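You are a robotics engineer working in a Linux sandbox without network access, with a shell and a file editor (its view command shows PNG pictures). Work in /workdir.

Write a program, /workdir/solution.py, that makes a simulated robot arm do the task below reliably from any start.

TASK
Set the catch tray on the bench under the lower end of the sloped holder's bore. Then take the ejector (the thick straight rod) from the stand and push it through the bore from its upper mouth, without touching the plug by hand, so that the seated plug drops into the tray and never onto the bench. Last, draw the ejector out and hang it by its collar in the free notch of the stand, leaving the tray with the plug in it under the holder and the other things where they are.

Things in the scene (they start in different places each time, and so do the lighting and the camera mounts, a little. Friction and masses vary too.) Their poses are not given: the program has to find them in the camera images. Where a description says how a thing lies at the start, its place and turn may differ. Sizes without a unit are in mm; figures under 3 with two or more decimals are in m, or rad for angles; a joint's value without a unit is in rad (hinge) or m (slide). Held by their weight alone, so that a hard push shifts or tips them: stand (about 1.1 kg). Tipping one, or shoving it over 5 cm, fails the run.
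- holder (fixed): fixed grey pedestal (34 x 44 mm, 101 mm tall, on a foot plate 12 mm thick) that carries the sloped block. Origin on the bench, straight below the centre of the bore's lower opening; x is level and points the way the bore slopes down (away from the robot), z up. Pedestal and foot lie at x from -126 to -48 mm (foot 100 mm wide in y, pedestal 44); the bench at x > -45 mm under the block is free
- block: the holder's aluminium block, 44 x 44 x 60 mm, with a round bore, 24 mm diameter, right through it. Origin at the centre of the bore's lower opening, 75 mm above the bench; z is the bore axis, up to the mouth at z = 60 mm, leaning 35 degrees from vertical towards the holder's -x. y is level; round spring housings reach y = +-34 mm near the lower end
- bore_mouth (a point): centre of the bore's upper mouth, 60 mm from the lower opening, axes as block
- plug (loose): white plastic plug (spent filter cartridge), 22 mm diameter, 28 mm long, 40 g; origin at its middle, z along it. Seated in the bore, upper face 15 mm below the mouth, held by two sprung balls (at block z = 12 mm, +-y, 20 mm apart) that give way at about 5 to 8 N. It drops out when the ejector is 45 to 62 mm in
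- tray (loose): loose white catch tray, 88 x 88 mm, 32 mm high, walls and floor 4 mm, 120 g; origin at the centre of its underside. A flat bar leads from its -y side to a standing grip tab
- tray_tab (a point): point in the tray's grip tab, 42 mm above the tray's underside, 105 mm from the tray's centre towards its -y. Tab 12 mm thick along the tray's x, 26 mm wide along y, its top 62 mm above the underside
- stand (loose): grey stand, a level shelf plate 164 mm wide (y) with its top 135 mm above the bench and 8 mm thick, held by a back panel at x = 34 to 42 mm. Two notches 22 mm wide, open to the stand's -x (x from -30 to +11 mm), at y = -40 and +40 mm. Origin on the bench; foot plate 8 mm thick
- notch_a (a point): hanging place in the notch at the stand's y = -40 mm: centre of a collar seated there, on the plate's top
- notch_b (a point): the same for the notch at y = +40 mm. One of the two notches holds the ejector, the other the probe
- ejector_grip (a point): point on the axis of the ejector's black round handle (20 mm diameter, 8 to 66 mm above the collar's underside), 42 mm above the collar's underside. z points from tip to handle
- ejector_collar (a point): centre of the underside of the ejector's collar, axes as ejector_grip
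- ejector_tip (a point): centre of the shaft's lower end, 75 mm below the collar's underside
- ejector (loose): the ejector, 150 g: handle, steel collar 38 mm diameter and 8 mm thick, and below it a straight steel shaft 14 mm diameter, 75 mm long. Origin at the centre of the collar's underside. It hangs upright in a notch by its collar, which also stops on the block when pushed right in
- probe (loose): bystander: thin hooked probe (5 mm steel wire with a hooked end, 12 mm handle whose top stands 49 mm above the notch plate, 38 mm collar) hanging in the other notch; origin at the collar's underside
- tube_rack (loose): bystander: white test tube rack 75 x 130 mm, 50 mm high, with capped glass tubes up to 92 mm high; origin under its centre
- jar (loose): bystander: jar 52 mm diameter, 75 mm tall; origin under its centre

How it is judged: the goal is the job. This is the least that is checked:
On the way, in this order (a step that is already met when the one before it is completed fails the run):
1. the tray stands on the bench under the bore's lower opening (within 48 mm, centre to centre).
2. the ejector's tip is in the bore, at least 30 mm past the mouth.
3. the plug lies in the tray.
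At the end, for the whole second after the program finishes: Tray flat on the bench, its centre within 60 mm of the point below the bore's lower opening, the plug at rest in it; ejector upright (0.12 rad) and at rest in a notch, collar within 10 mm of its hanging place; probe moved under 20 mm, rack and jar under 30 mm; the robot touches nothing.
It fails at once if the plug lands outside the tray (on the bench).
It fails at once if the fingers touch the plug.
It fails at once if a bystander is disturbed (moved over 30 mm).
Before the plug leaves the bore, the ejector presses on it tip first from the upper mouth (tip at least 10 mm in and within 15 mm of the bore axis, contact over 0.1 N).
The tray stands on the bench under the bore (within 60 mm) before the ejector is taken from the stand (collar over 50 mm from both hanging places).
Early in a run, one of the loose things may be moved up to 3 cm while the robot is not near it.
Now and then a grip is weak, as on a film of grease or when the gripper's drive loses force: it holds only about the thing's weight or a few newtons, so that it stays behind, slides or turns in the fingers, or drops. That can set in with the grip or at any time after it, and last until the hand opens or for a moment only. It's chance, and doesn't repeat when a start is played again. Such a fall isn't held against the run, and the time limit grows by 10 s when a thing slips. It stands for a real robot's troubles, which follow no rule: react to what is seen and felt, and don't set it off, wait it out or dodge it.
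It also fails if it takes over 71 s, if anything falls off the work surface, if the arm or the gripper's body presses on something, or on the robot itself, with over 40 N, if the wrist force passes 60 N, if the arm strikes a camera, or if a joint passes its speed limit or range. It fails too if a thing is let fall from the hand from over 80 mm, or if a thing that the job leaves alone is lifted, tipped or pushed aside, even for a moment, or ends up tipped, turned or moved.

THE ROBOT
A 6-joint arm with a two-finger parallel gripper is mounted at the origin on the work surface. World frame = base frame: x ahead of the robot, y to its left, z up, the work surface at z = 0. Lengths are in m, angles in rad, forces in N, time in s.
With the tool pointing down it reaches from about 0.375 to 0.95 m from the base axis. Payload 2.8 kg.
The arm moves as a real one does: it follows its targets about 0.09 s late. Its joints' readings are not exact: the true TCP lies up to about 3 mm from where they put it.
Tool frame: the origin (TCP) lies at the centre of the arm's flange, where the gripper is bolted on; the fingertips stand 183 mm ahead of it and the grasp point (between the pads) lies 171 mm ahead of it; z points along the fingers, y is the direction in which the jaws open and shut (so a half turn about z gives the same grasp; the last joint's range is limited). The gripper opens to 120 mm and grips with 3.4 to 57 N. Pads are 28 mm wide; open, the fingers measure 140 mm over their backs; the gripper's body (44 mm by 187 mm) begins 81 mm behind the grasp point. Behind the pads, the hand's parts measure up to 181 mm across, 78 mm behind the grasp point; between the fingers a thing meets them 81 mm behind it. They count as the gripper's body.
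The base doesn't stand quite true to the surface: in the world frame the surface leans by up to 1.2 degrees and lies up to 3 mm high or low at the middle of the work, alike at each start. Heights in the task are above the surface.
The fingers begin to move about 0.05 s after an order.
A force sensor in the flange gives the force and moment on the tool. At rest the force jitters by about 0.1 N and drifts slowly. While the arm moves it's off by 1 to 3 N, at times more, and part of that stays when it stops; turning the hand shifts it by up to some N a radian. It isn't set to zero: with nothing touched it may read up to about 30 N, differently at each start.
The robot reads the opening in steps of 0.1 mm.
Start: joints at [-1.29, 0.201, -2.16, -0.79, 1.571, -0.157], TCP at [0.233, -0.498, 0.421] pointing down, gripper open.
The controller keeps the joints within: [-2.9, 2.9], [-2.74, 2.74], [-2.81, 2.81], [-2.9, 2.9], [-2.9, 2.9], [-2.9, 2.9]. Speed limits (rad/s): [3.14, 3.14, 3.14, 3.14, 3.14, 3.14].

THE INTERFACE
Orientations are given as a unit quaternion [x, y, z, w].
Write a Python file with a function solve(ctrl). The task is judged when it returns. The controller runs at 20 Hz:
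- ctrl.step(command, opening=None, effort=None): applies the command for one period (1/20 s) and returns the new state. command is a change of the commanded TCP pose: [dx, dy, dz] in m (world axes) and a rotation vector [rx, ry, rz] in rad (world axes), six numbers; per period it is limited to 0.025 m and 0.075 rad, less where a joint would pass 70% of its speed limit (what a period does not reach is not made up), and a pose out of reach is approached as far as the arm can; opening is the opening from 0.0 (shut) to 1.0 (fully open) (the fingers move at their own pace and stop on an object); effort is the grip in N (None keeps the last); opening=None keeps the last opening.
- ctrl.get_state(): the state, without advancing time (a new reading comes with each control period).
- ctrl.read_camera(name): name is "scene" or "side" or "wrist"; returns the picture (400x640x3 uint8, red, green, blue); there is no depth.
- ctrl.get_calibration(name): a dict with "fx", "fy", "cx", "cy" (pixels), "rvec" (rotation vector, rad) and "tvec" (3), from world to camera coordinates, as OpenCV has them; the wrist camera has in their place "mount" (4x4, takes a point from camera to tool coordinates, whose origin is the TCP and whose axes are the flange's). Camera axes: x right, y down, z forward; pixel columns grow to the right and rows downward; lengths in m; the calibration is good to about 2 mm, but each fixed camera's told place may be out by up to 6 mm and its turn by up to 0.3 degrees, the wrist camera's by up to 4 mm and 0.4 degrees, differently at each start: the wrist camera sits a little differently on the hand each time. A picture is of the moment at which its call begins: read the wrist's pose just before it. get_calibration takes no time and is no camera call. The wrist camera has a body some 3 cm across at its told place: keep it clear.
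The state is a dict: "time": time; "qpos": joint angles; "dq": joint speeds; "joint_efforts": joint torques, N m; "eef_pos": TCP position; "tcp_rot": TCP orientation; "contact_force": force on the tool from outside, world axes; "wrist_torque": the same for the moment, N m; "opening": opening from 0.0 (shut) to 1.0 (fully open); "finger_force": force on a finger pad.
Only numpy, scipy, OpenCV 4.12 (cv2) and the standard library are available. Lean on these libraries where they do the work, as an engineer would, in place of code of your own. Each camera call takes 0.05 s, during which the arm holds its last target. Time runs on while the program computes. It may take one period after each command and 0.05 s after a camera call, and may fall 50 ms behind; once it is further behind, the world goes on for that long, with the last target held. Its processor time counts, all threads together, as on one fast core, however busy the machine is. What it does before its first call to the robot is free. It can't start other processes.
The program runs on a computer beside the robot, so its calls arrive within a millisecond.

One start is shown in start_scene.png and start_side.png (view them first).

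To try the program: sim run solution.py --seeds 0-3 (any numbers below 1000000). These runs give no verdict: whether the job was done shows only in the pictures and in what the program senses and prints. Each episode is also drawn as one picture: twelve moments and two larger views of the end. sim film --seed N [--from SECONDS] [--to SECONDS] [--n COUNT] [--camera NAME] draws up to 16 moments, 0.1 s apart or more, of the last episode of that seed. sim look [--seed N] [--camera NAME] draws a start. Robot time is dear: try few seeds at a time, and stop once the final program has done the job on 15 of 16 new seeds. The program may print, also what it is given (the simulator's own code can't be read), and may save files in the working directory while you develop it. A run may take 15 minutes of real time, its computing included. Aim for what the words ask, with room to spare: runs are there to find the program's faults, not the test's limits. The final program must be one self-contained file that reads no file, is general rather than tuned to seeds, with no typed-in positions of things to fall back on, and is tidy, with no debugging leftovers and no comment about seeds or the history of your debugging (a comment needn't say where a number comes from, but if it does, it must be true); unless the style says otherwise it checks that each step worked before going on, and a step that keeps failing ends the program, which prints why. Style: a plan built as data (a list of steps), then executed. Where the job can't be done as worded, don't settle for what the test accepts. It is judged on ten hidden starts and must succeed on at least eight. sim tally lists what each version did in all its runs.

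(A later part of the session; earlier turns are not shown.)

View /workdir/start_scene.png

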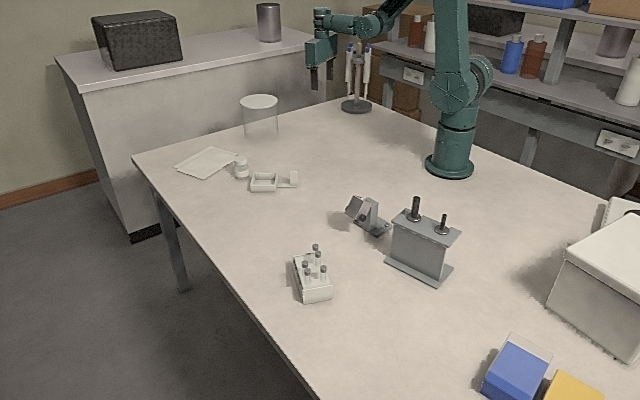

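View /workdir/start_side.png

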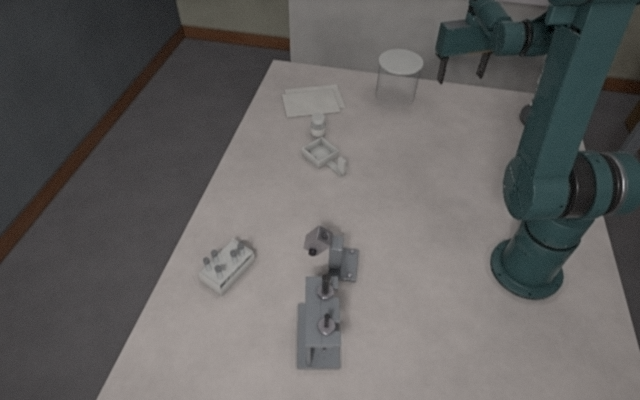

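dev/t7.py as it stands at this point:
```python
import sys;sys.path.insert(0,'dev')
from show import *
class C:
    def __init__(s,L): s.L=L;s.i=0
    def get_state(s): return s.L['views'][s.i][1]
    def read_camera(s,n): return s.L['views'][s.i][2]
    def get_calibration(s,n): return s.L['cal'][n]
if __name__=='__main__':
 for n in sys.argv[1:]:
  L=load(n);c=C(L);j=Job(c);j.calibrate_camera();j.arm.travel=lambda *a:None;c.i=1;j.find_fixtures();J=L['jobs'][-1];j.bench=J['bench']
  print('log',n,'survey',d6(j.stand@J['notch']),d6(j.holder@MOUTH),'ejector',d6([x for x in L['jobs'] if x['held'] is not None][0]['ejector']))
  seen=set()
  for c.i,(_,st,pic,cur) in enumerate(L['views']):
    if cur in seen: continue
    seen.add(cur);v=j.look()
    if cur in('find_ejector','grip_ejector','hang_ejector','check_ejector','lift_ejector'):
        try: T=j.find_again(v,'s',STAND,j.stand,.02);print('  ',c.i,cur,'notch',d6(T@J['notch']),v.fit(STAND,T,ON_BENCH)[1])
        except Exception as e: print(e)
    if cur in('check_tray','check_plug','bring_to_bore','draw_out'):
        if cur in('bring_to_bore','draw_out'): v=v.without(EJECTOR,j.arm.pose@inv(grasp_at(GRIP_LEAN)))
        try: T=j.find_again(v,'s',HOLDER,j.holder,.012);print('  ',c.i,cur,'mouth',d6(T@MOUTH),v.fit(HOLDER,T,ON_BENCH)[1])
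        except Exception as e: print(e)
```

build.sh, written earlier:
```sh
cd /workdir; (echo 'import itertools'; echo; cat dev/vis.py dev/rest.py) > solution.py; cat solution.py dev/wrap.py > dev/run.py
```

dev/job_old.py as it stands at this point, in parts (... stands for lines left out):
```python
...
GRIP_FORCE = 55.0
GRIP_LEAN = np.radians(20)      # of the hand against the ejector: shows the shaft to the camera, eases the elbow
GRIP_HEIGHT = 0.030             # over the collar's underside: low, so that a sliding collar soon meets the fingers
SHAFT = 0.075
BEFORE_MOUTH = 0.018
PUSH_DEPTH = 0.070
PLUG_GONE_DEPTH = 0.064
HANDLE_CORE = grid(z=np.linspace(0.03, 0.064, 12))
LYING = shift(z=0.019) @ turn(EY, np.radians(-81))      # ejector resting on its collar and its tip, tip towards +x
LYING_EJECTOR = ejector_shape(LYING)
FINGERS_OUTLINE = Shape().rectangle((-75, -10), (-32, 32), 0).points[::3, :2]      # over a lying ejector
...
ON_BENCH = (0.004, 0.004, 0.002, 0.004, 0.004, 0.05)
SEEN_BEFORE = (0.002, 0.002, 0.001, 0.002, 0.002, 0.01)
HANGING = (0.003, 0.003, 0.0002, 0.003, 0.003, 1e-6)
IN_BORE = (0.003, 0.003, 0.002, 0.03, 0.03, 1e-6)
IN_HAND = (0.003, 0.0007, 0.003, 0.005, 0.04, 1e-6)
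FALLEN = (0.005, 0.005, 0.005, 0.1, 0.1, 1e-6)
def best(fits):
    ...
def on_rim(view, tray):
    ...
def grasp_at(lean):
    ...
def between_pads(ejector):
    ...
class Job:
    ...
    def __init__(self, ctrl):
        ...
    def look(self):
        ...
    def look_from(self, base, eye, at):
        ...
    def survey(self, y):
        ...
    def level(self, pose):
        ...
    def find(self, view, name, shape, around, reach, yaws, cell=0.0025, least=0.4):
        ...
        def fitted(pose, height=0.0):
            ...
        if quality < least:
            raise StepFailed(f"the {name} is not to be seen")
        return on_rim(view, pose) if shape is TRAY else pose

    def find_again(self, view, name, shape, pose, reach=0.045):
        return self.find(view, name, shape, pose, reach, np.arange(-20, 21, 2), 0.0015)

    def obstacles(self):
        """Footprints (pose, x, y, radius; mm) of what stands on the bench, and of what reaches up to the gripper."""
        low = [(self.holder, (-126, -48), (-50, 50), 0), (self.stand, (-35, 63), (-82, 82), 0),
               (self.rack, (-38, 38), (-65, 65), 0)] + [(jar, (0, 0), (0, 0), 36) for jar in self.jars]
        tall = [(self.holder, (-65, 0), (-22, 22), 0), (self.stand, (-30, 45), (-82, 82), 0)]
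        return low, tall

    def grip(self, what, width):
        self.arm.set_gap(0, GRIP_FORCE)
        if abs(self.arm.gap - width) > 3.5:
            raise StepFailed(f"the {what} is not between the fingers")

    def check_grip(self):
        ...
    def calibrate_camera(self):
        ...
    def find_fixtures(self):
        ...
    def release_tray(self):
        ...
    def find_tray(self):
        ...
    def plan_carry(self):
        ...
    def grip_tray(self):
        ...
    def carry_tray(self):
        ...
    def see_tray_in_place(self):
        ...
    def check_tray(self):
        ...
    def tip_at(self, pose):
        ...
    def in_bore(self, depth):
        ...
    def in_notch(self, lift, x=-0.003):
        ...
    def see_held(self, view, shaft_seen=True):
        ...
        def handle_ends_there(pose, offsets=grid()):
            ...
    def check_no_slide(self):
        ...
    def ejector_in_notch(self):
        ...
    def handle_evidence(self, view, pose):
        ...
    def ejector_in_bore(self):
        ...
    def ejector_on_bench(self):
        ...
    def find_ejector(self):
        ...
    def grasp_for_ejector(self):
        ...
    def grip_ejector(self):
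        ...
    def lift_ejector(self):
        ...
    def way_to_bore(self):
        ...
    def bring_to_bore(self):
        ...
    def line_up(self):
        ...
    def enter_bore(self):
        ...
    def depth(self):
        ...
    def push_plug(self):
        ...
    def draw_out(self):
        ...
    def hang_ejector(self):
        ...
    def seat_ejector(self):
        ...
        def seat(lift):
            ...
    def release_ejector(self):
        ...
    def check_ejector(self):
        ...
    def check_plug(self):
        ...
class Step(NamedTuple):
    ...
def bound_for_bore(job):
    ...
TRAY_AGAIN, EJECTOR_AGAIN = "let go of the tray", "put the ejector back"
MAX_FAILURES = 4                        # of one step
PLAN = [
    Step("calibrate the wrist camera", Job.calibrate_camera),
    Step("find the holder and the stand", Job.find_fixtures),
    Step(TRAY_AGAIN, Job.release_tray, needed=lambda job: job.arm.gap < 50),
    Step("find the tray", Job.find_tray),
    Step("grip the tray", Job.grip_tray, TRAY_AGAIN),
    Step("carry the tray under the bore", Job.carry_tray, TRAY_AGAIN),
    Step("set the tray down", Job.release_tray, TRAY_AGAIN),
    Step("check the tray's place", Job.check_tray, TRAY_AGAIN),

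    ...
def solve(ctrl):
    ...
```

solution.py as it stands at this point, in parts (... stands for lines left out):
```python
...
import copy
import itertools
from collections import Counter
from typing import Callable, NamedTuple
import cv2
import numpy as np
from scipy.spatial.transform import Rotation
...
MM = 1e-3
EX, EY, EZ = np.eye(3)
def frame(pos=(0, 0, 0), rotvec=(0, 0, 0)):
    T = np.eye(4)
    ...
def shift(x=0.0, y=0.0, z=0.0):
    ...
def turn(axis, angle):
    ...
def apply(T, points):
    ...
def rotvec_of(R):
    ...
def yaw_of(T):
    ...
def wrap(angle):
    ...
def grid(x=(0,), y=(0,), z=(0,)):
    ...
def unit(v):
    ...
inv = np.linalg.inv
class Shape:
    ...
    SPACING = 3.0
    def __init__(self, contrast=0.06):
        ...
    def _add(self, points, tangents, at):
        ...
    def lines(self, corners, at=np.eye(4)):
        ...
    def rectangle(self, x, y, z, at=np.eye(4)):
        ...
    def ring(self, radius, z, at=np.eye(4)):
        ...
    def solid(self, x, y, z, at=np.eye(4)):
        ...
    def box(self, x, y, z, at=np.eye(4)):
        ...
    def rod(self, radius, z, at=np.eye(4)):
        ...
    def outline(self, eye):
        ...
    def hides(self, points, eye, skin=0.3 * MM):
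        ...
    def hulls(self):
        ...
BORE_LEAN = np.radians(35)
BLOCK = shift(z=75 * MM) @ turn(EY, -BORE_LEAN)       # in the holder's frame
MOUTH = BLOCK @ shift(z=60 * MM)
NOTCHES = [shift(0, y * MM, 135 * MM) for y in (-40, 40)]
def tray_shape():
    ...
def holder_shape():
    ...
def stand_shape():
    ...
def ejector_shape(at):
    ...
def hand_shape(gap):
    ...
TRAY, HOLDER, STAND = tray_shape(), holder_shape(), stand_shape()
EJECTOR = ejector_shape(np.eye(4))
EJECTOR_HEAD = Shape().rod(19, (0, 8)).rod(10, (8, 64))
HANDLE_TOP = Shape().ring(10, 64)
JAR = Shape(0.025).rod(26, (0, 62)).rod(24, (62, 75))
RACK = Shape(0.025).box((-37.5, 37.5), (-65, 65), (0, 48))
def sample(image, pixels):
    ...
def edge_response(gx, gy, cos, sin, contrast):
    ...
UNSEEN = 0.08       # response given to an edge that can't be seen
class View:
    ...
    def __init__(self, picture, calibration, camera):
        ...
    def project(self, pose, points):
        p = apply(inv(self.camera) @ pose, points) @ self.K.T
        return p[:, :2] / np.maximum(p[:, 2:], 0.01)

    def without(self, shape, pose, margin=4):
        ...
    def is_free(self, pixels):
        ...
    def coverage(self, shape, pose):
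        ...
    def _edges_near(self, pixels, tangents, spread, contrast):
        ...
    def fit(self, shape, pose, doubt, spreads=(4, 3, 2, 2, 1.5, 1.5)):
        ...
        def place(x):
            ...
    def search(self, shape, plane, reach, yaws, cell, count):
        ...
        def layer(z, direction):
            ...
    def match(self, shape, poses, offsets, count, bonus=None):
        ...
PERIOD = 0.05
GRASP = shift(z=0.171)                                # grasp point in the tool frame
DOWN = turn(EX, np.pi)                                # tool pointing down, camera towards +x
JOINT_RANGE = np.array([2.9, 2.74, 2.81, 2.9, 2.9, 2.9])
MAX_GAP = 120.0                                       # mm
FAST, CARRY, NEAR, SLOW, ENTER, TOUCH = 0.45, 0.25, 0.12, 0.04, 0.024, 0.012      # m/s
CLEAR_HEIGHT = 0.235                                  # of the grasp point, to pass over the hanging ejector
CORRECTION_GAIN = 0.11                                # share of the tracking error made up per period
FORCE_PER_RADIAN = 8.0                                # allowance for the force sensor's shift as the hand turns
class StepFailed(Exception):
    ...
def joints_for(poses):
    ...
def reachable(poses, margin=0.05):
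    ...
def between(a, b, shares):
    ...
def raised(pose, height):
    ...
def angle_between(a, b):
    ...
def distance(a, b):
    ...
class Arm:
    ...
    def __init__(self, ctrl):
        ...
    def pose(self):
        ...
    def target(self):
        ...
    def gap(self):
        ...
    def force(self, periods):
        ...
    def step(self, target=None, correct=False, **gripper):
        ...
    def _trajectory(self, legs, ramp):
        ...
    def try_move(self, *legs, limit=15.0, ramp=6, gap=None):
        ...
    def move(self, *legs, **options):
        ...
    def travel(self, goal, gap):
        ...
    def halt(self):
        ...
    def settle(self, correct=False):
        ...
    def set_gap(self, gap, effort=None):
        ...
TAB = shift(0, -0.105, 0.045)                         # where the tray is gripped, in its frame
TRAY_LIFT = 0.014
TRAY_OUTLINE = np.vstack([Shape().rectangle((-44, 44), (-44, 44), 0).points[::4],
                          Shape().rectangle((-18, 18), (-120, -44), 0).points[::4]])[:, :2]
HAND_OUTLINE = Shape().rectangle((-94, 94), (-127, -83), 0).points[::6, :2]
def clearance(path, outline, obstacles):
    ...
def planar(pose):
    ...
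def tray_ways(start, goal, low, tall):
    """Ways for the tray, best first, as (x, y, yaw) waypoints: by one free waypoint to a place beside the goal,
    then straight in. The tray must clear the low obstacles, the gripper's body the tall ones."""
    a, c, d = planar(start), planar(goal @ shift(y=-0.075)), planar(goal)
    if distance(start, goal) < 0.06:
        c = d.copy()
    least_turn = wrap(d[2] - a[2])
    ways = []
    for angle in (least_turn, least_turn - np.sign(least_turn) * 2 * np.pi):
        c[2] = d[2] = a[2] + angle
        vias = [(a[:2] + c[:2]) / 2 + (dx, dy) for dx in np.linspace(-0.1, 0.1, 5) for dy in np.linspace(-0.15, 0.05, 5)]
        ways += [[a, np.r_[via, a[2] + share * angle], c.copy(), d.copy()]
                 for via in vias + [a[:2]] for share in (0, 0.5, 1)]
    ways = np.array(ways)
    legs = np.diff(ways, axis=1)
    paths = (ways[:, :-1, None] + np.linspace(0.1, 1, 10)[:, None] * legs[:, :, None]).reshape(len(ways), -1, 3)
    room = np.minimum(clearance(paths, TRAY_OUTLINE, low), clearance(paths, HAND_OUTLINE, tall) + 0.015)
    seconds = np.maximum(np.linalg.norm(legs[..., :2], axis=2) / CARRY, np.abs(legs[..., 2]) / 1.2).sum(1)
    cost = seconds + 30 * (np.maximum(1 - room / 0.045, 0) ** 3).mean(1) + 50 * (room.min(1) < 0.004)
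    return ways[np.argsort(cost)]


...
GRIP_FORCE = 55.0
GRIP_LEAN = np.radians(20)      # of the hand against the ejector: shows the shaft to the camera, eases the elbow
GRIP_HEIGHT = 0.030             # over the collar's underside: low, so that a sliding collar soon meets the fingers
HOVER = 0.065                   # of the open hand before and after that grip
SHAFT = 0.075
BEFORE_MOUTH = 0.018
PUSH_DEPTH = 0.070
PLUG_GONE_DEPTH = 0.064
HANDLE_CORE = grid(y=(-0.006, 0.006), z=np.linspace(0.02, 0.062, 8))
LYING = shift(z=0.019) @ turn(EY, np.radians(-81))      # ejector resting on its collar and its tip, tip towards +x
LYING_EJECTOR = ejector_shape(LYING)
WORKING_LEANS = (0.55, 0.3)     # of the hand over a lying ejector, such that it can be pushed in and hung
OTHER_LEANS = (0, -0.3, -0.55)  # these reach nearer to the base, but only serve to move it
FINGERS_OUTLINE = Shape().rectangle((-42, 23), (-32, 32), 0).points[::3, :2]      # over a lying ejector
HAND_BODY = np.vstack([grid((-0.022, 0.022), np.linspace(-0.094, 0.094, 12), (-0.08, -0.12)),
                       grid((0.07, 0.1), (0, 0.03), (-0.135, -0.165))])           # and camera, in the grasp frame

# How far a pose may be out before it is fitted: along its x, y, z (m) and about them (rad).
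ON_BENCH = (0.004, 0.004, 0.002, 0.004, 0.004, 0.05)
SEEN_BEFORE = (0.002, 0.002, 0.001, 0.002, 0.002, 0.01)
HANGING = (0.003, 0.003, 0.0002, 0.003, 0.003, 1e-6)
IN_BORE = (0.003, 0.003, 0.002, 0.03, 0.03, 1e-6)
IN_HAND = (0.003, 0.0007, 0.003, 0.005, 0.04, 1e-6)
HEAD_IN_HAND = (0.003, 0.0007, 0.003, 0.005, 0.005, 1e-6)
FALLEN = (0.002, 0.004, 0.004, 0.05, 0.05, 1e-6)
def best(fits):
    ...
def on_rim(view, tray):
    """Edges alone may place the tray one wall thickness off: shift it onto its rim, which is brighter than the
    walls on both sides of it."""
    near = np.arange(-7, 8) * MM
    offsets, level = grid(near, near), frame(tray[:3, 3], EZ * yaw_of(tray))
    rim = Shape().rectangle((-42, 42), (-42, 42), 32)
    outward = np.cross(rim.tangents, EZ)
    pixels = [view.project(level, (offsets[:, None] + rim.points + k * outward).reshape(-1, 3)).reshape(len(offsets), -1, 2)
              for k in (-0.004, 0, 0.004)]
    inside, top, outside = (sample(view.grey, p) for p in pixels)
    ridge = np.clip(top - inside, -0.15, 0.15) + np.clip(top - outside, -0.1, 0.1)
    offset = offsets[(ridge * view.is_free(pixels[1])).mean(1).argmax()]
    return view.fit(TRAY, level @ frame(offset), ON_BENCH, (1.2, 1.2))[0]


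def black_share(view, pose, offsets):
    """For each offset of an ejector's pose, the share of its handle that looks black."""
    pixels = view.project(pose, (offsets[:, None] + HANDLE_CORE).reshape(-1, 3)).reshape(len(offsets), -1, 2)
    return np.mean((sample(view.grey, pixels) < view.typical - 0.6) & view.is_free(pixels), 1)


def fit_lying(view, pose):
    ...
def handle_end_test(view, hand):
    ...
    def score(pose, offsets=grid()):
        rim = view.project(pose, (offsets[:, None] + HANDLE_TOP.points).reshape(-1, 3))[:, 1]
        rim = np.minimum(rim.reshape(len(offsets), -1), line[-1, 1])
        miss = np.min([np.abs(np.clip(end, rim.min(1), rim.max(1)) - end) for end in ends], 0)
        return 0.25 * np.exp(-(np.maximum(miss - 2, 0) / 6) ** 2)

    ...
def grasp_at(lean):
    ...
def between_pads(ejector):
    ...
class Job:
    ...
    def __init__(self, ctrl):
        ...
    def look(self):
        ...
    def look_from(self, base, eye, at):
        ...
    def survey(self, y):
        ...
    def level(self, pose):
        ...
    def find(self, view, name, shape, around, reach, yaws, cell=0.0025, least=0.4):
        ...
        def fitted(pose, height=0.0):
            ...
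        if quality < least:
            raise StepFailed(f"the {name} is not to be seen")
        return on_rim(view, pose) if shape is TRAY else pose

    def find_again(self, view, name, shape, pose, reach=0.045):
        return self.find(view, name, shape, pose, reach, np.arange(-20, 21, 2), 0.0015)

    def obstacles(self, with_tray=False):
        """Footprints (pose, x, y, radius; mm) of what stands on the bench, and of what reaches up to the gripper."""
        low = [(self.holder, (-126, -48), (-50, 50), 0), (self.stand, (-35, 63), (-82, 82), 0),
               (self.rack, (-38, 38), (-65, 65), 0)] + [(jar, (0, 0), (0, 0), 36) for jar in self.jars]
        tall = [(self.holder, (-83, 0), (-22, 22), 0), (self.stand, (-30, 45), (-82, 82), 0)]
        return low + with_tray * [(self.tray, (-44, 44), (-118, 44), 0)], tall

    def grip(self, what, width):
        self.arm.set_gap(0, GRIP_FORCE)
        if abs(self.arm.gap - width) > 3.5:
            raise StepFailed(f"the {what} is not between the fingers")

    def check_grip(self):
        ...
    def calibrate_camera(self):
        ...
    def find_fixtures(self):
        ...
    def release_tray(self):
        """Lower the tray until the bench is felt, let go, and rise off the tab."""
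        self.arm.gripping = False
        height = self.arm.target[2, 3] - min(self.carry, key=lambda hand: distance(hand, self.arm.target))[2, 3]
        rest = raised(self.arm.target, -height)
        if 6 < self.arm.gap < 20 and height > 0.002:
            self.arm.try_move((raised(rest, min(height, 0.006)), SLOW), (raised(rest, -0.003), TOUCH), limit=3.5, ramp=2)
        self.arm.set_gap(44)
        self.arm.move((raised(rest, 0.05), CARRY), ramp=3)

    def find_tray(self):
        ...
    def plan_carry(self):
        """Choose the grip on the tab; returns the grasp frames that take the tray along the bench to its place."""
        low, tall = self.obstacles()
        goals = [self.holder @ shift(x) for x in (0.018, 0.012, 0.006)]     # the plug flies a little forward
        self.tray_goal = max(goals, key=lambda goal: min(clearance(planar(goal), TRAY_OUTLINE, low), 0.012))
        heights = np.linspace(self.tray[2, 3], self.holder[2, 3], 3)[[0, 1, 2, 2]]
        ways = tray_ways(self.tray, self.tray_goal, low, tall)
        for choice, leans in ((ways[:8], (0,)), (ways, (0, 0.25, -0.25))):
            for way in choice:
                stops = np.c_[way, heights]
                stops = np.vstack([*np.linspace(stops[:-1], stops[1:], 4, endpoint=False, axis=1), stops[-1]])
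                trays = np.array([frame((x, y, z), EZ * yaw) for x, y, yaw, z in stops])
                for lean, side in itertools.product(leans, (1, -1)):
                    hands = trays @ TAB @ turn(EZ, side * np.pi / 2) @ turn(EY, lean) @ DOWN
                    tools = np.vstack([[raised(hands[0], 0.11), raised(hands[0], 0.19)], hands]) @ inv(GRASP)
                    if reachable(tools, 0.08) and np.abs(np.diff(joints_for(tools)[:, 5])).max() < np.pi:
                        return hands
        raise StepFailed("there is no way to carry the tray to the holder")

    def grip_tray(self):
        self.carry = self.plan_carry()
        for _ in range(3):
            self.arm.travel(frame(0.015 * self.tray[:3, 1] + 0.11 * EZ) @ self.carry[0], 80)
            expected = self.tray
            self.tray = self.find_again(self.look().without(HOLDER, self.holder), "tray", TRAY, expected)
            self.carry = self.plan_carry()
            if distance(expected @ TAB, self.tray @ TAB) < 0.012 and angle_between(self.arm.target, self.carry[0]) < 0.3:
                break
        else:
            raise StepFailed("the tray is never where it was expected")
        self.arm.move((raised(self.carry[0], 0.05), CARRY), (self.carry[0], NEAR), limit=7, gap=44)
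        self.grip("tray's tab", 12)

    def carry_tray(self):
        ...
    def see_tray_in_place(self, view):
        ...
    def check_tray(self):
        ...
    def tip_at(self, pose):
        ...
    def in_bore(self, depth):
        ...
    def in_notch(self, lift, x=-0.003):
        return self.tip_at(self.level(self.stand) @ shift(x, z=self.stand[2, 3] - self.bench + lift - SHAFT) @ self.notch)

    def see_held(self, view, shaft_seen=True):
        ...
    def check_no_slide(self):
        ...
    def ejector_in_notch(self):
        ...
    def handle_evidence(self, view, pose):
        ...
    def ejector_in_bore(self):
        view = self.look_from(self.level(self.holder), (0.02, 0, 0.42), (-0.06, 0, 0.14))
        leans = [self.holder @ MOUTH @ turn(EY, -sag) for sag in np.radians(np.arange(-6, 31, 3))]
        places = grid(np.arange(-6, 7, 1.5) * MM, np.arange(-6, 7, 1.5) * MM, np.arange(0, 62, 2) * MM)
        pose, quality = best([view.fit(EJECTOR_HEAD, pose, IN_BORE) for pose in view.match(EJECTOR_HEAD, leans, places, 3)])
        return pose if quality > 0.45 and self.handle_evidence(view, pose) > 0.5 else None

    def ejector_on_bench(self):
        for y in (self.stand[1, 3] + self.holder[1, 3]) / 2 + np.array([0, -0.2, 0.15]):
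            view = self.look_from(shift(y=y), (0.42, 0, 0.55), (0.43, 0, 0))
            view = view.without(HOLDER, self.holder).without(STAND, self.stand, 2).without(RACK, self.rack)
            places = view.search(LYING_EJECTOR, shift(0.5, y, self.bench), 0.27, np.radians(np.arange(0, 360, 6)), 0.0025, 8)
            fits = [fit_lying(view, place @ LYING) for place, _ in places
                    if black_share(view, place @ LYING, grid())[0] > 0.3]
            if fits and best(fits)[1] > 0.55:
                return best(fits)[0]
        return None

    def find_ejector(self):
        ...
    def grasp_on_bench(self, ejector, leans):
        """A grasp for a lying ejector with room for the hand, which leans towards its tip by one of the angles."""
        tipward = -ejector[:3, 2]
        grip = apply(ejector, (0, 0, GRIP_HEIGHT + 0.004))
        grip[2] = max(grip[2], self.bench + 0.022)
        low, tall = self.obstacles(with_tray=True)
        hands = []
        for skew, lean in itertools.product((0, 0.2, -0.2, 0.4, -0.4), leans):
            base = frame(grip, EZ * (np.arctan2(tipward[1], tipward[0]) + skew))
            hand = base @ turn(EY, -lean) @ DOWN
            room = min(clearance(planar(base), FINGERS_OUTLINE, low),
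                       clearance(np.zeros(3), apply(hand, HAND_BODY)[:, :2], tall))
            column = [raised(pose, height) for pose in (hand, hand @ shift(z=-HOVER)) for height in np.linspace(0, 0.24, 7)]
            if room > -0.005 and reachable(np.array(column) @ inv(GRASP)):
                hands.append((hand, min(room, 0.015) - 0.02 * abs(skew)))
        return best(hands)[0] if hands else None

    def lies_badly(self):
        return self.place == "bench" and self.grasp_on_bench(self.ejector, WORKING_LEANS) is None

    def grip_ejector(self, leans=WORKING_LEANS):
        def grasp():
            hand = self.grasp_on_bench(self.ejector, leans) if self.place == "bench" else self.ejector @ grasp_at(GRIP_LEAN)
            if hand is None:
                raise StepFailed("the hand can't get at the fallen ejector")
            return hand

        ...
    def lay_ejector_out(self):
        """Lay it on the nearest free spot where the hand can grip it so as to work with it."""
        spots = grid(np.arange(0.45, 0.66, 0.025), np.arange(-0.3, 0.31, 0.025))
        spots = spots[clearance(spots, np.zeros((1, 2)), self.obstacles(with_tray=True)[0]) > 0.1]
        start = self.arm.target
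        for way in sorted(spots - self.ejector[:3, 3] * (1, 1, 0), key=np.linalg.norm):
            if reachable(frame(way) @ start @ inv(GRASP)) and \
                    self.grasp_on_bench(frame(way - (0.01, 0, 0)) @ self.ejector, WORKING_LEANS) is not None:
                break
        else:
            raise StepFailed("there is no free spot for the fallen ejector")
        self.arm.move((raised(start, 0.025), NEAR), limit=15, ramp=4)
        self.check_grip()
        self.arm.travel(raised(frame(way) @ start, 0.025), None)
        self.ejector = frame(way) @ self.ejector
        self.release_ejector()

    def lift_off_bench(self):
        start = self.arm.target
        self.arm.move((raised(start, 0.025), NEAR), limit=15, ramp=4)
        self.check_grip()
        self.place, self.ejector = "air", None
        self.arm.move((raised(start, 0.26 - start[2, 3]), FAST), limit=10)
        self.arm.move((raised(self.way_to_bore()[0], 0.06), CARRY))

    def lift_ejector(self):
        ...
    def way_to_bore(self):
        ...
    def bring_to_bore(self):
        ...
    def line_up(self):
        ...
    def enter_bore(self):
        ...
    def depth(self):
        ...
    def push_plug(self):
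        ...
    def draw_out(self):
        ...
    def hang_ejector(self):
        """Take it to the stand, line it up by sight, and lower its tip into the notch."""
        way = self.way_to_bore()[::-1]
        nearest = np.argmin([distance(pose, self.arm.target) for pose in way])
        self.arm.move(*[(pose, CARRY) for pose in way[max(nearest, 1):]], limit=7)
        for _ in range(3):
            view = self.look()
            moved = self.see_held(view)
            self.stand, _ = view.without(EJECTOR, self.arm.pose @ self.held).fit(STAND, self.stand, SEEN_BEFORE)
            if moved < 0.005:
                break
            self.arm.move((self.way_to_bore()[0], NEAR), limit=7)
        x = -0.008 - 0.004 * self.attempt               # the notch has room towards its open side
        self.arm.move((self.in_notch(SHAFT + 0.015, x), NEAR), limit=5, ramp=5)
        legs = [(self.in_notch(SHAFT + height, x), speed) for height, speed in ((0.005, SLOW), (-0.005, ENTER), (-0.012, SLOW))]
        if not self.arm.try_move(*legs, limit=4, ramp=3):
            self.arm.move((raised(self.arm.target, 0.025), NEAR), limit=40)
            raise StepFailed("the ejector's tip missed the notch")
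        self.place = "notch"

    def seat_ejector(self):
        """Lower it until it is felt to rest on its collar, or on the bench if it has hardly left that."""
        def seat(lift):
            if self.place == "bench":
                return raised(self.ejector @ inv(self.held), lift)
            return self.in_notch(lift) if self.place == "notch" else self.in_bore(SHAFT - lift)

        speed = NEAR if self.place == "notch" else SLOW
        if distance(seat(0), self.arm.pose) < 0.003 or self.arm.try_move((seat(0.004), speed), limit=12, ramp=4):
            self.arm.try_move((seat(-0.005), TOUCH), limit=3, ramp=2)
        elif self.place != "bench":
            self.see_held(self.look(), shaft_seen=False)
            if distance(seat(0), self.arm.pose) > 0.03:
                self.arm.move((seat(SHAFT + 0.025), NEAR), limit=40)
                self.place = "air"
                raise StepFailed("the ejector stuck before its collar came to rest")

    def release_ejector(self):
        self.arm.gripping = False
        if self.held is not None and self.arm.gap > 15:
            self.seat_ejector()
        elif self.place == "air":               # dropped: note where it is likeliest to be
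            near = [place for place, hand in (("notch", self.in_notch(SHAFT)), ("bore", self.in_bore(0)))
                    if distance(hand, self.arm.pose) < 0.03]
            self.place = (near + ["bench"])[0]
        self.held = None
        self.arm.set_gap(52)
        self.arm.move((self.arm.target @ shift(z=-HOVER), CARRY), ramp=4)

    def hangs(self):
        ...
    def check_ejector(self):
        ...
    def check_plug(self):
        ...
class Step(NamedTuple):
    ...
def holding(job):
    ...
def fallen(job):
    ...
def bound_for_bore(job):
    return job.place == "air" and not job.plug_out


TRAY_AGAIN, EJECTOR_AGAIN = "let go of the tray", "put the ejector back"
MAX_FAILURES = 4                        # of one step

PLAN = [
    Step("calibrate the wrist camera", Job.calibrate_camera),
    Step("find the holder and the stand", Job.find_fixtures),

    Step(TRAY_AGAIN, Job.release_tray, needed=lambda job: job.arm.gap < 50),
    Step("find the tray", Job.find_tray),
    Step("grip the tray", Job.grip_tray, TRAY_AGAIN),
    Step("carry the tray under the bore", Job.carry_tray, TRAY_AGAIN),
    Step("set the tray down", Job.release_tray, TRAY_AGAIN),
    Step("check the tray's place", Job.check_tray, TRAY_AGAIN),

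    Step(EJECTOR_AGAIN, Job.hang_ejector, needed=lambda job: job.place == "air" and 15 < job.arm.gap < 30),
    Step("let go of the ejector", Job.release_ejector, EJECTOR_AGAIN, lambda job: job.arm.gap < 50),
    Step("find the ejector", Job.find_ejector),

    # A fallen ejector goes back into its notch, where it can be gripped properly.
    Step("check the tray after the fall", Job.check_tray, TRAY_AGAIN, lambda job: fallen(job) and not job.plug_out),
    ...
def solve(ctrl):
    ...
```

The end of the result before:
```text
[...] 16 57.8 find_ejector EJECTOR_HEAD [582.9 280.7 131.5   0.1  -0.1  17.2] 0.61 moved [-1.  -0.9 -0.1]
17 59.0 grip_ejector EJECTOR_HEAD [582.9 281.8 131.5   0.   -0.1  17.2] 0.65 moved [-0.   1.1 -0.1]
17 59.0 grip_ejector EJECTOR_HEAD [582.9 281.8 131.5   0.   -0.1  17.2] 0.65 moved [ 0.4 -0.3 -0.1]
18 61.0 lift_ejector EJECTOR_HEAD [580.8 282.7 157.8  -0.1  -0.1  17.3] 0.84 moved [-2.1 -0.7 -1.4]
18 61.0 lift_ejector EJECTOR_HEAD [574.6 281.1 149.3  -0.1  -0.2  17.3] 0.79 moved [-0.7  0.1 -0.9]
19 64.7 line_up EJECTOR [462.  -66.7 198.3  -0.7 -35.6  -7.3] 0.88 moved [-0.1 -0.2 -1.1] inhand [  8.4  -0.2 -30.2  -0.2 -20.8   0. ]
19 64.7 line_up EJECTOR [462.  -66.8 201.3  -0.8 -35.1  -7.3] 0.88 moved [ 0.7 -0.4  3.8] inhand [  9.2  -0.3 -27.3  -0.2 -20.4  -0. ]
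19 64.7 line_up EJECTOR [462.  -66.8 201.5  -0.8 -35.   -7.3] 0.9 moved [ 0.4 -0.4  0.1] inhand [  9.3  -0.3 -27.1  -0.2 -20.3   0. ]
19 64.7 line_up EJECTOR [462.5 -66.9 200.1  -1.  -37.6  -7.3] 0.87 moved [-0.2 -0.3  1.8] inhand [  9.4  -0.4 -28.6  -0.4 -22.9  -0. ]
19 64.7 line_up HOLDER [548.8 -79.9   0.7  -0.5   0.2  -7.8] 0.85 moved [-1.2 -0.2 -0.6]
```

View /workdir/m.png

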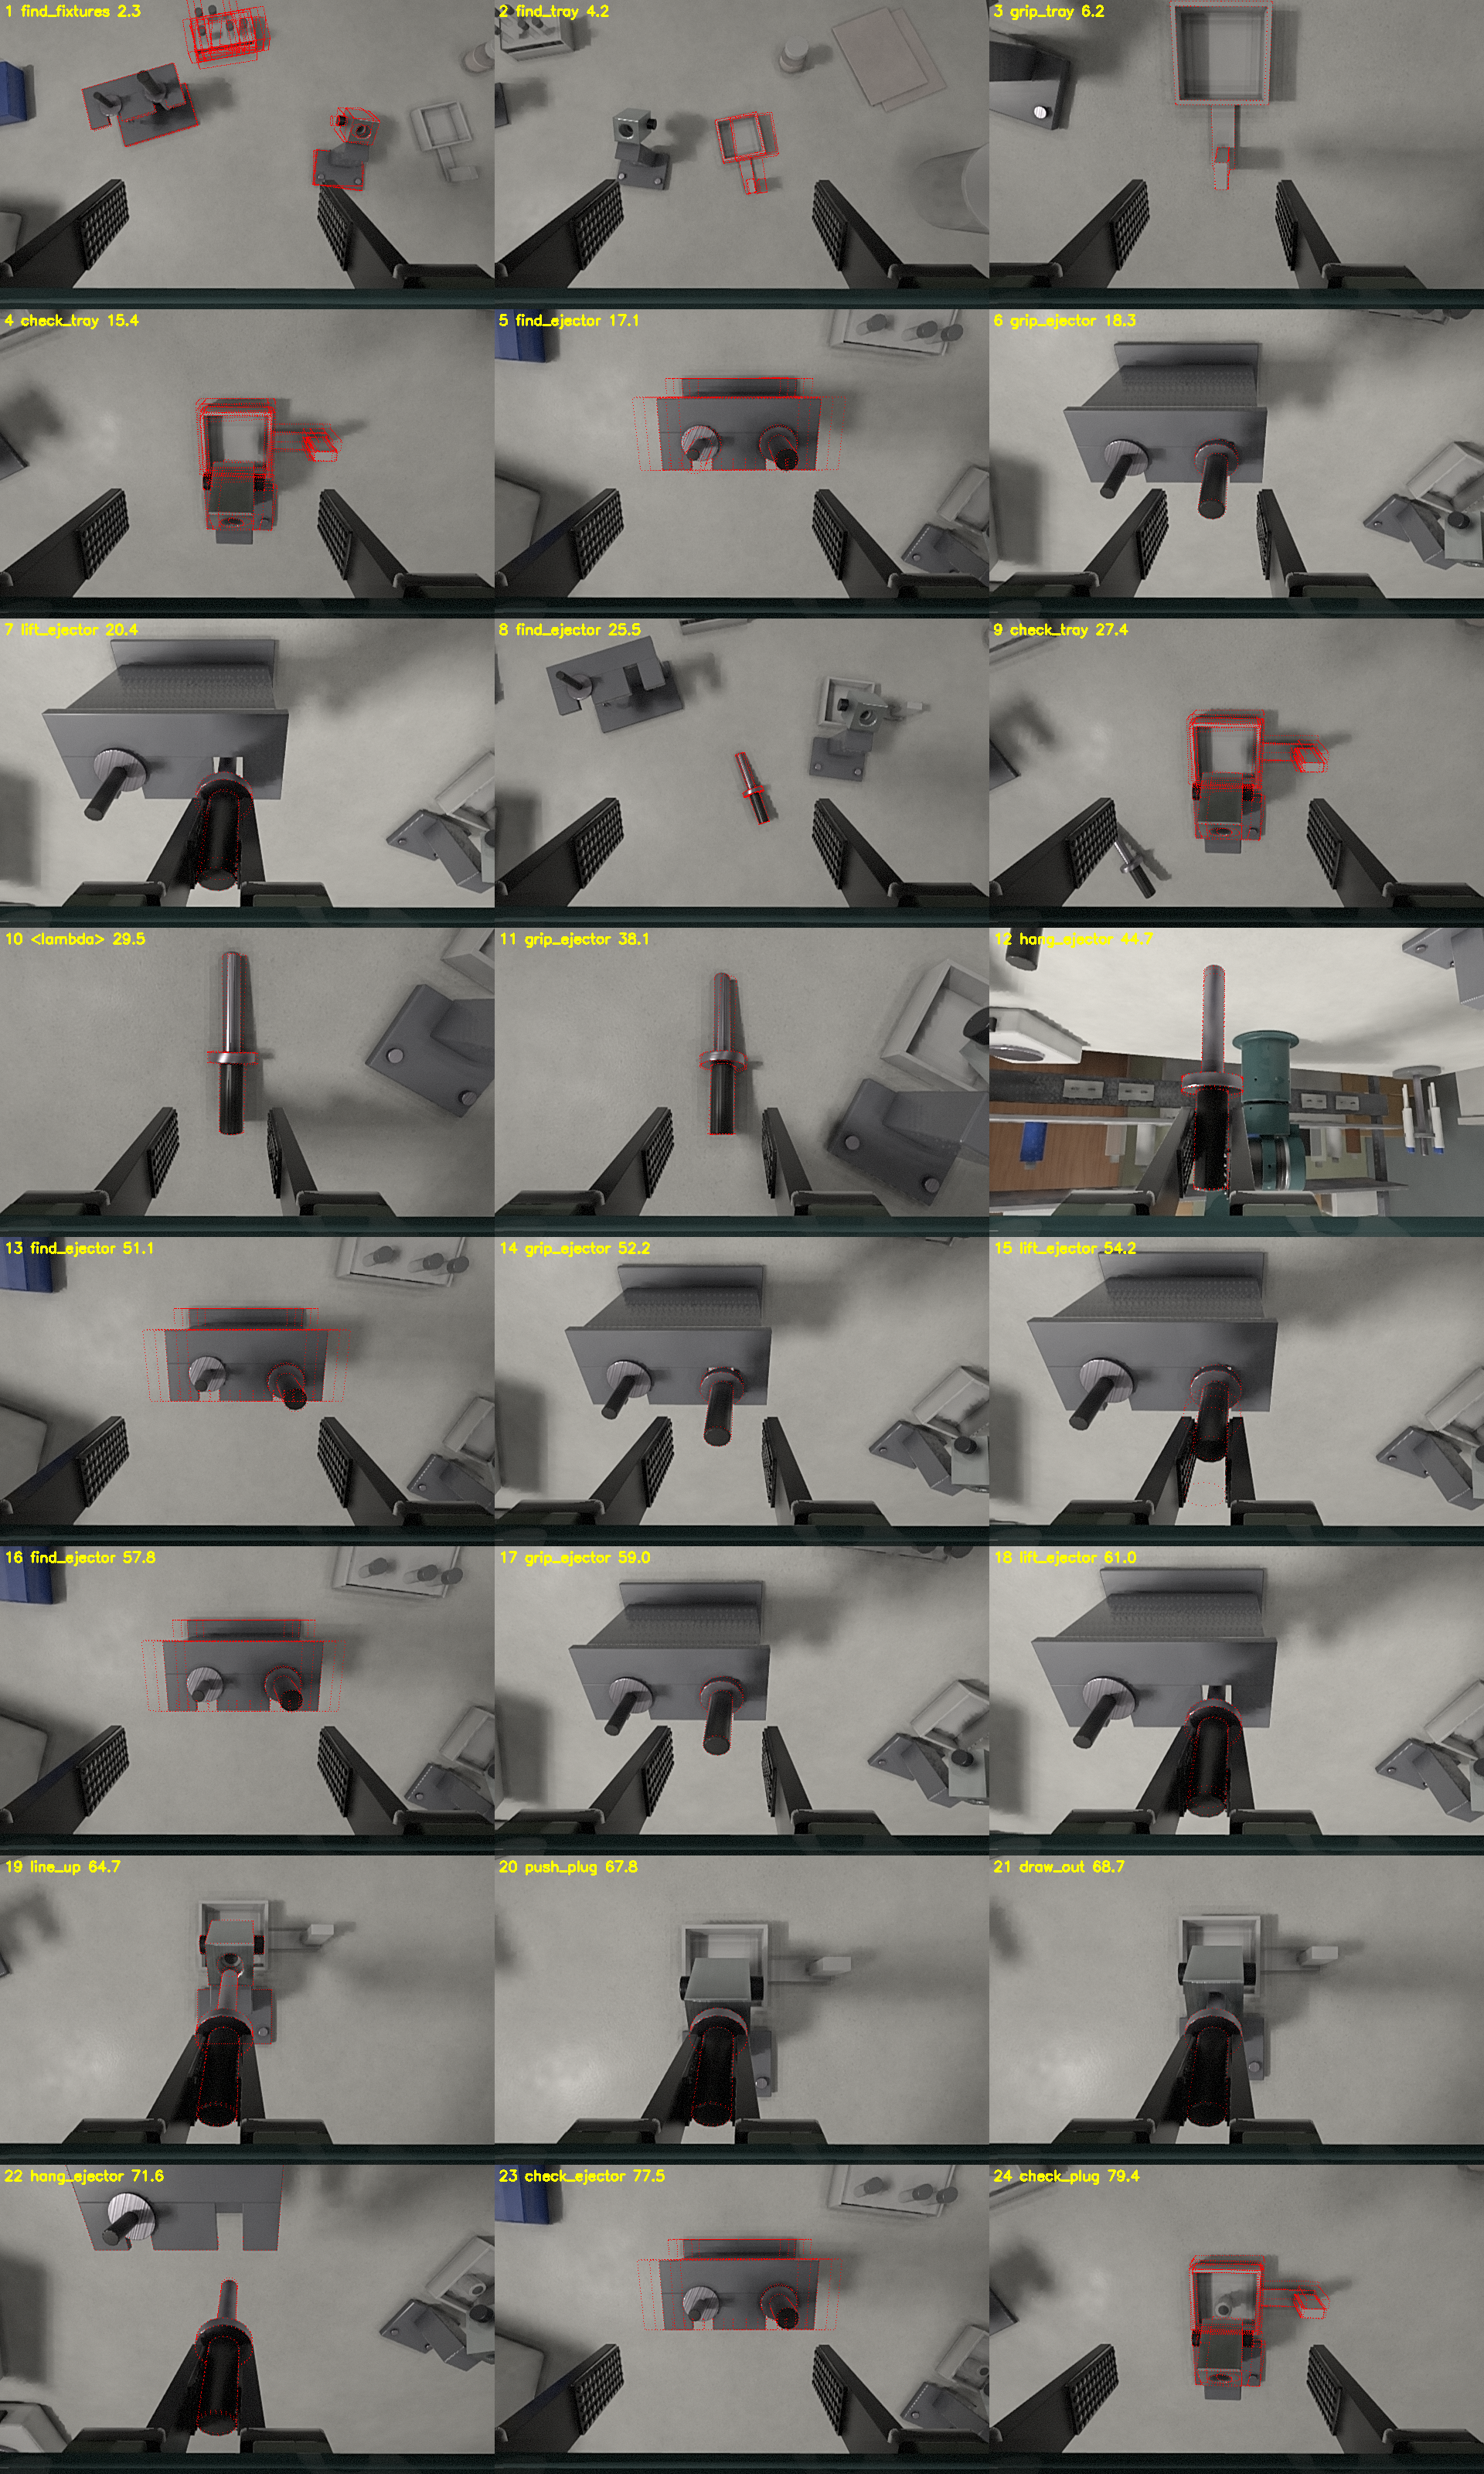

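```bash
cd /workdir && cat > dev/t30.py <<'E'
import sys;sys.path.insert(0,'dev')
from t7 import *
import glob
for lean in(20,35,50,64):
    print(lean,[max([r for r in np.arange(.4,.9,.005) if reachable(shift(r,0,z)@grasp_at(np.radians(lean))@inv(GRASP),0.02)],default=0).round(3) for z in(.135,.23,.29)])
S_=set()
for n in range(len(glob.glob('data/r*.pkl'))):
    L=load(n)
    if 'jobs' in L and L['jobs'][-1].get('stand') is not None:
        J=L['jobs'][-1];S_.add((round(np.hypot(*J['stand'][:2,3]),2),round(np.hypot(*J['holder'][:2,3]),2)))
print(sorted(S_))
E
python3 dev/t30.py
```

```text
20 [np.float64(0.89), np.float64(0.87), np.float64(0.85)]
35 [np.float64(0.81), np.float64(0.79), np.float64(0.765)]
50 [np.float64(0.73), np.float64(0.71), np.float64(0.69)]
64 [np.float64(0.665), np.float64(0.645), np.float64(0.625)]
[(np.float64(0.45), np.float64(0.66)), (np.float64(0.47), np.float64(0.68)), (np.float64(0.48), np.float64(0.62)), (np.float64(0.49), np.float64(0.66)), (np.float64(0.5), np.float64(0.58)), (np.float64(0.51), np.float64(0.7)), (np.float64(0.52), np.float64(0.55)), (np.float64(0.52), np.float64(0.71)), (np.float64(0.58), np.float64(0.56)), (np.float64(0.58), np.float64(0.61)), (np.float64(0.6), np.float64(0.6)), (np.float64(0.6), np.float64(0.66)), (np.float64(0.61), np.float64(0.6)), (np.float64(0.61), np.float64(0.61)), (np.float64(0.65), np.float64(0.55)), (np.float64(0.65), np.float64(0.56)), (np.float64(0.65), np.float64(0.68)), (np.float64(0.65), np.float64(0.89)), (np.float64(0.66), np.float64(0.56)), (np.float64(0.68), np.float64(0.6)), (np.float64(0.68), np.float64(0.65)), (np.float64(0.69), np.float64(0.6))]
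```

```bash
cd /workdir && python3 - <<'E'
s=open('dev/job.py').read()
def rep(a,b):
    global s
    assert s.count(a)==1,(s.count(a),a)
    s=s.replace(a,b)
def between(a,b,new):
    global s
    i=s.index(a);j=s.index(b,i);s=s[:i]+new+s[j:]
rep('WORKING_LEANS = (0.55, 0.3)     # of the hand over a lying ejector, such that it can be pushed in and hung\nOTHER_LEANS = (0, -0.3, -0.55)  # these reach nearer to the base, but only serve to move it',
    'HANGING_LEANS = (0.75, 0.55, 0.3)       # of the hand over a lying ejector, such that it can be hung up\nSHIFTING_LEANS = (0.3, 0, -0.3, -0.55)  # these reach nearer to the base, and only serve to move it')
s=s.replace('WORKING_LEANS','HANGING_LEANS').replace('OTHER_LEANS','SHIFTING_LEANS')
between('''    def obstacles(self''','''    def grip(self''','''    def obstacles(self):
        """Footprints (pose, x, y, radius; mm): of the fixtures on the bench, of their tall parts, of the bystanders."""
        feet = [(self.holder, (-126, -48), (-50, 50), 0), (self.stand, (-35, 63), (-82, 82), 0)]
        tall = [(self.holder, (-83, 0), (-22, 22), 0), (self.stand, (-30, 45), (-82, 82), 0)]
        bystanders = [(self.rack, (-38, 38), (-65, 65), 0)] + [(jar, (0, 0), (0, 0), 36) for jar in self.jars]
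        return feet, tall, bystanders

''')
rep('''        low, tall = self.obstacles()
''','''        feet, tall, bystanders = self.obstacles()
        low = feet + bystanders
''')
between('''        low, tall = self.obstacles(with_tray=True)''','''    def lies_badly''','''        feet, tall, bystanders = self.obstacles()
        hands = []
        for skew, lean in itertools.product((0, 0.2, -0.2, 0.4, -0.4), leans):
            base = frame(grip, EZ * (np.arctan2(tipward[1], tipward[0]) + skew))
            hand = base @ turn(EY, -lean) @ DOWN
            room = min(clearance(planar(base), FINGERS_OUTLINE, feet + bystanders + [(self.tray, *TRAY_FOOTPRINT)]),
                       clearance(np.zeros(3), apply(hand, HAND_BODY)[:, :2], tall + bystanders))
            visits = [raised(pose, z) for pose in (hand, hand @ shift(z=-HOVER)) for z in np.linspace(0, 0.24, 7)]
            if leans is HANGING_LEANS:
                visits.append(raised(self.stand @ self.notch @ inv(between_pads(inv(hand) @ ejector)), SHAFT + 0.02))
            if room > -0.005 and reachable(np.array(visits) @ inv(GRASP)):
                hands.append((hand, min(room, 0.015) - 0.02 * abs(skew)))
        return best(hands)[0] if hands else None

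''')
rep('''            hand = self.grasp_on_bench(self.ejector, leans) if self.place == "bench" else self.ejector @ grasp_at(GRIP_LEAN)
''','''            if self.place != "bench":
                return self.ejector @ grasp_at(GRIP_LEAN)
            hand = self.grasp_on_bench(self.ejector, leans)
''')
between('''        """Lay it on the nearest''','''        self.arm.move((raised(start, 0.025), NEAR), limit=15, ramp=4)
        self.check_grip()
        self.arm.travel''','''        """Lay it on the nearest free spot where it can be gripped so as to be hung up."""
        feet, _, bystanders = self.obstacles()
        spots = grid(np.arange(0.45, 0.66, 0.025), np.arange(-0.3, 0.31, 0.025))
        spots = spots[clearance(spots, np.zeros((1, 2)), feet + bystanders + [(self.tray, *TRAY_FOOTPRINT)]) > 0.1]
        start = self.arm.target
        for way in sorted(spots - self.ejector[:3, 3] * (1, 1, 0), key=np.linalg.norm):
            short = frame(way - 0.01 * EX) @ self.ejector           # it may come to lie a little short of the spot
            if reachable(frame(way) @ start @ inv(GRASP)) and self.grasp_on_bench(short, HANGING_LEANS) is not None:
                break
        else:
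            raise StepFailed("there is no free spot for the fallen ejector")
''')
rep('self.arm.move((self.arm.target @ shift(z=-HOVER), CARRY), ramp=4)','self.arm.move((raised(self.arm.target, HOVER), CARRY), ramp=4)')
rep('FINGERS_OUTLINE =','TRAY_FOOTPRINT = (-44, 44), (-118, 44), 0\nFINGERS_OUTLINE =')
# long lines
rep('''    pixels = [view.project(level, (offsets[:, None] + rim.points + k * outward).reshape(-1, 3)).reshape(len(offsets), -1, 2)
              for k in (-0.004, 0, 0.004)]
''','''    pixels = [view.project(level, offsets[:, None] + rim.points + k * outward) for k in (-0.004, 0, 0.004)]
''')
rep('''view.project(pose, (offsets[:, None] + HANDLE_CORE).reshape(-1, 3)).reshape(len(offsets), -1, 2)''','view.project(pose, offsets[:, None] + HANDLE_CORE)')
rep('''        rim = view.project(pose, (offsets[:, None] + HANDLE_TOP.points).reshape(-1, 3))[:, 1]
        rim = np.minimum(rim.reshape(len(offsets), -1), line[-1, 1])
''','''        rim = np.minimum(view.project(pose, offsets[:, None] + HANDLE_TOP.points)[..., 1], line[-1, 1])
''')
rep('''            self.arm.try_move((raised(rest, min(height, 0.006)), SLOW), (raised(rest, -0.003), TOUCH), limit=3.5, ramp=2)
''','''            legs = (raised(rest, min(height, 0.006)), SLOW), (raised(rest, -0.003), TOUCH)
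            self.arm.try_move(*legs, limit=3.5, ramp=2)
''')
rep('''            if distance(expected @ TAB, self.tray @ TAB) < 0.012 and angle_between(self.arm.target, self.carry[0]) < 0.3:
''','''            moved = distance(expected @ TAB, self.tray @ TAB)
            if moved < 0.012 and angle_between(self.arm.target, self.carry[0]) < 0.3:
''')
rep('''        return self.tip_at(self.level(self.stand) @ shift(x, z=self.stand[2, 3] - self.bench + lift - SHAFT) @ self.notch)
''','''        upright = frame(self.stand[:3, 3], EZ * yaw_of(self.stand))
        return self.tip_at(upright @ shift(x, z=lift - SHAFT) @ self.notch)
''')
rep('''        pose, quality = best([view.fit(EJECTOR_HEAD, pose, IN_BORE) for pose in view.match(EJECTOR_HEAD, leans, places, 3)])
''','''        starts = view.match(EJECTOR_HEAD, leans, places, 3)
        pose, quality = best([view.fit(EJECTOR_HEAD, start, IN_BORE) for start in starts])
''')
rep('''            places = view.search(LYING_EJECTOR, shift(0.5, y, self.bench), 0.27, np.radians(np.arange(0, 360, 6)), 0.0025, 8)
''','''            yaws = np.radians(np.arange(0, 360, 6))
            places = view.search(LYING_EJECTOR, shift(0.5, y, self.bench), 0.27, yaws, 0.0025, 8)
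''')
rep('''        legs = [(self.in_notch(SHAFT + height, x), speed) for height, speed in ((0.005, SLOW), (-0.005, ENTER), (-0.012, SLOW))]
''','''        legs = [(self.in_notch(SHAFT + height, x), speed)
                for height, speed in ((0.005, SLOW), (-0.005, ENTER), (-0.012, SLOW))]
''')
open('dev/job.py','w').write(s)
s=open('dev/vis.py').read()
rep("return p[:, :2] / np.maximum(p[:, 2:], 0.01)","return p[..., :2] / np.maximum(p[..., 2:], 0.01)")
open('dev/vis.py','w').write(s)
s=open('dev/arm.py').read()
between("        vias = [(a[:2]","        ways +=","        vias = (a[:2] + c[:2]) / 2 + grid(np.linspace(-0.1, 0.1, 5), np.linspace(-0.15, 0.05, 5))[:, :2]\n")
rep("for via in vias + [a[:2]]","for via in [*vias, a[:2]]")
open('dev/arm.py','w').write(s)
E
sh dev/build.sh; awk 'length>120{print FILENAME": "FNR": "$0}' solution.py
. dev/inj.sh; inj "('bring_to_bore',10,8,dict(opening=.3))" 17;  inj "('carry_tray',30,8,dict(opening=.3))" 18; inj "('enter_bore',2,8,dict(opening=.3))" 19
```

```text
seed 17: stopped at 71.00 s: out of time (71.0 s, 2.89 s of it while the program computed)
  peaks (forces smoothed over 0.04 s; joint_speed as a share of its limit): {'wrist_N': 10.24, 'joint_speed': 0.58}
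  printed:
    2.3 s, find the holder and the stand: the holder is not to be seen
    24.2 s, bring it to the bore: the fingers lost what they held
    log 28 calibrate_camera@0 find_fixtures@0 find_fixtures@3 find_tray@4 grip_tray@6 carry_tray@10 release_tray@12 check_tray@14 find_ejector@17 grip_ejector@19 lift_ejector@21 bring_to_bore@23 release_ejector@24 find_ejector@25 check_tray@26 <lambda>@28 lay_ejector_out@31 grip_ejector@37 lift_off_bench@41 hang_ejector@45 release_ejector@49 check_ejector@51 grip_ejector@53 lift_ejector@55 bring_to_bore@57 line_up@59 enter_bore@59 push_plug@60 draw_out@62 hang_ejector@63 release_ejector@67 check_ejector@70 check_plug@71
seed 17 drawn, picture: /workdir/pics/film_35_17.png
1 run
seed 18: ran (47.43 s, 3.08 s of it while the program computed)
  peaks (forces smoothed over 0.04 s; joint_speed as a share of its limit): {'wrist_N': 5.72, 'joint_speed': 0.54}
  printed:
    10.8 s, carry the tray under the bore: the fingers lost what they held
    Done: the plug is in the tray and the ejector hangs in its notch.
    log 29 calibrate_camera@0 find_fixtures@0 find_tray@3 grip_tray@5 carry_tray@8 release_tray@11 find_tray@12 grip_tray@15 carry_tray@18 release_tray@20 check_tray@22 find_ejector@26 grip_ejector@27 lift_ejector@29 bring_to_bore@31 line_up@32 enter_bore@33 push_plug@34 draw_out@36 hang_ejector@37 release_ejector@41 check_ejector@43 check_plug@44
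seed 18 drawn, picture: /workdir/pics/film_36_18.png
1 run
seed 19: stopped at 81.00 s: out of time (81.0 s, 2.88 s of it while the program computed)
  peaks (forces smoothed over 0.04 s; joint_speed as a share of its limit): {'wrist_N': 10.66, 'joint_speed': 0.59}
  printed:
    26.1 s, enter the bore: the fingers lost what they held
    26.1 s, line it up with the bore: the fingers lost the ejector
    29.5 s, grip the ejector: the ejector is no longer where it was seen
    log 30 calibrate_camera@0 find_fixtures@0 find_tray@4 grip_tray@5 carry_tray@8 release_tray@12 check_tray@14 find_ejector@17 grip_ejector@19 lift_ejector@21 bring_to_bore@23 line_up@25 enter_bore@25 line_up@26 release_ejector@26 find_ejector@27 grip_ejector@28 find_ejector@30 check_tray@32 <lambda>@34 lay_ejector_out@38 grip_ejector@44 lift_off_bench@49 hang_ejector@53 release_ejector@56 check_ejector@59 grip_ejector@61 lift_ejector@63 bring_to_bore@65 line_up@67 enter_bore@68 push_plug@69 draw_out@70 hang_ejector@72 release_ejector@76 check_ejector@79 check_plug@80
seed 19 drawn, picture: /workdir/pics/film_37_19.png
1 run
```

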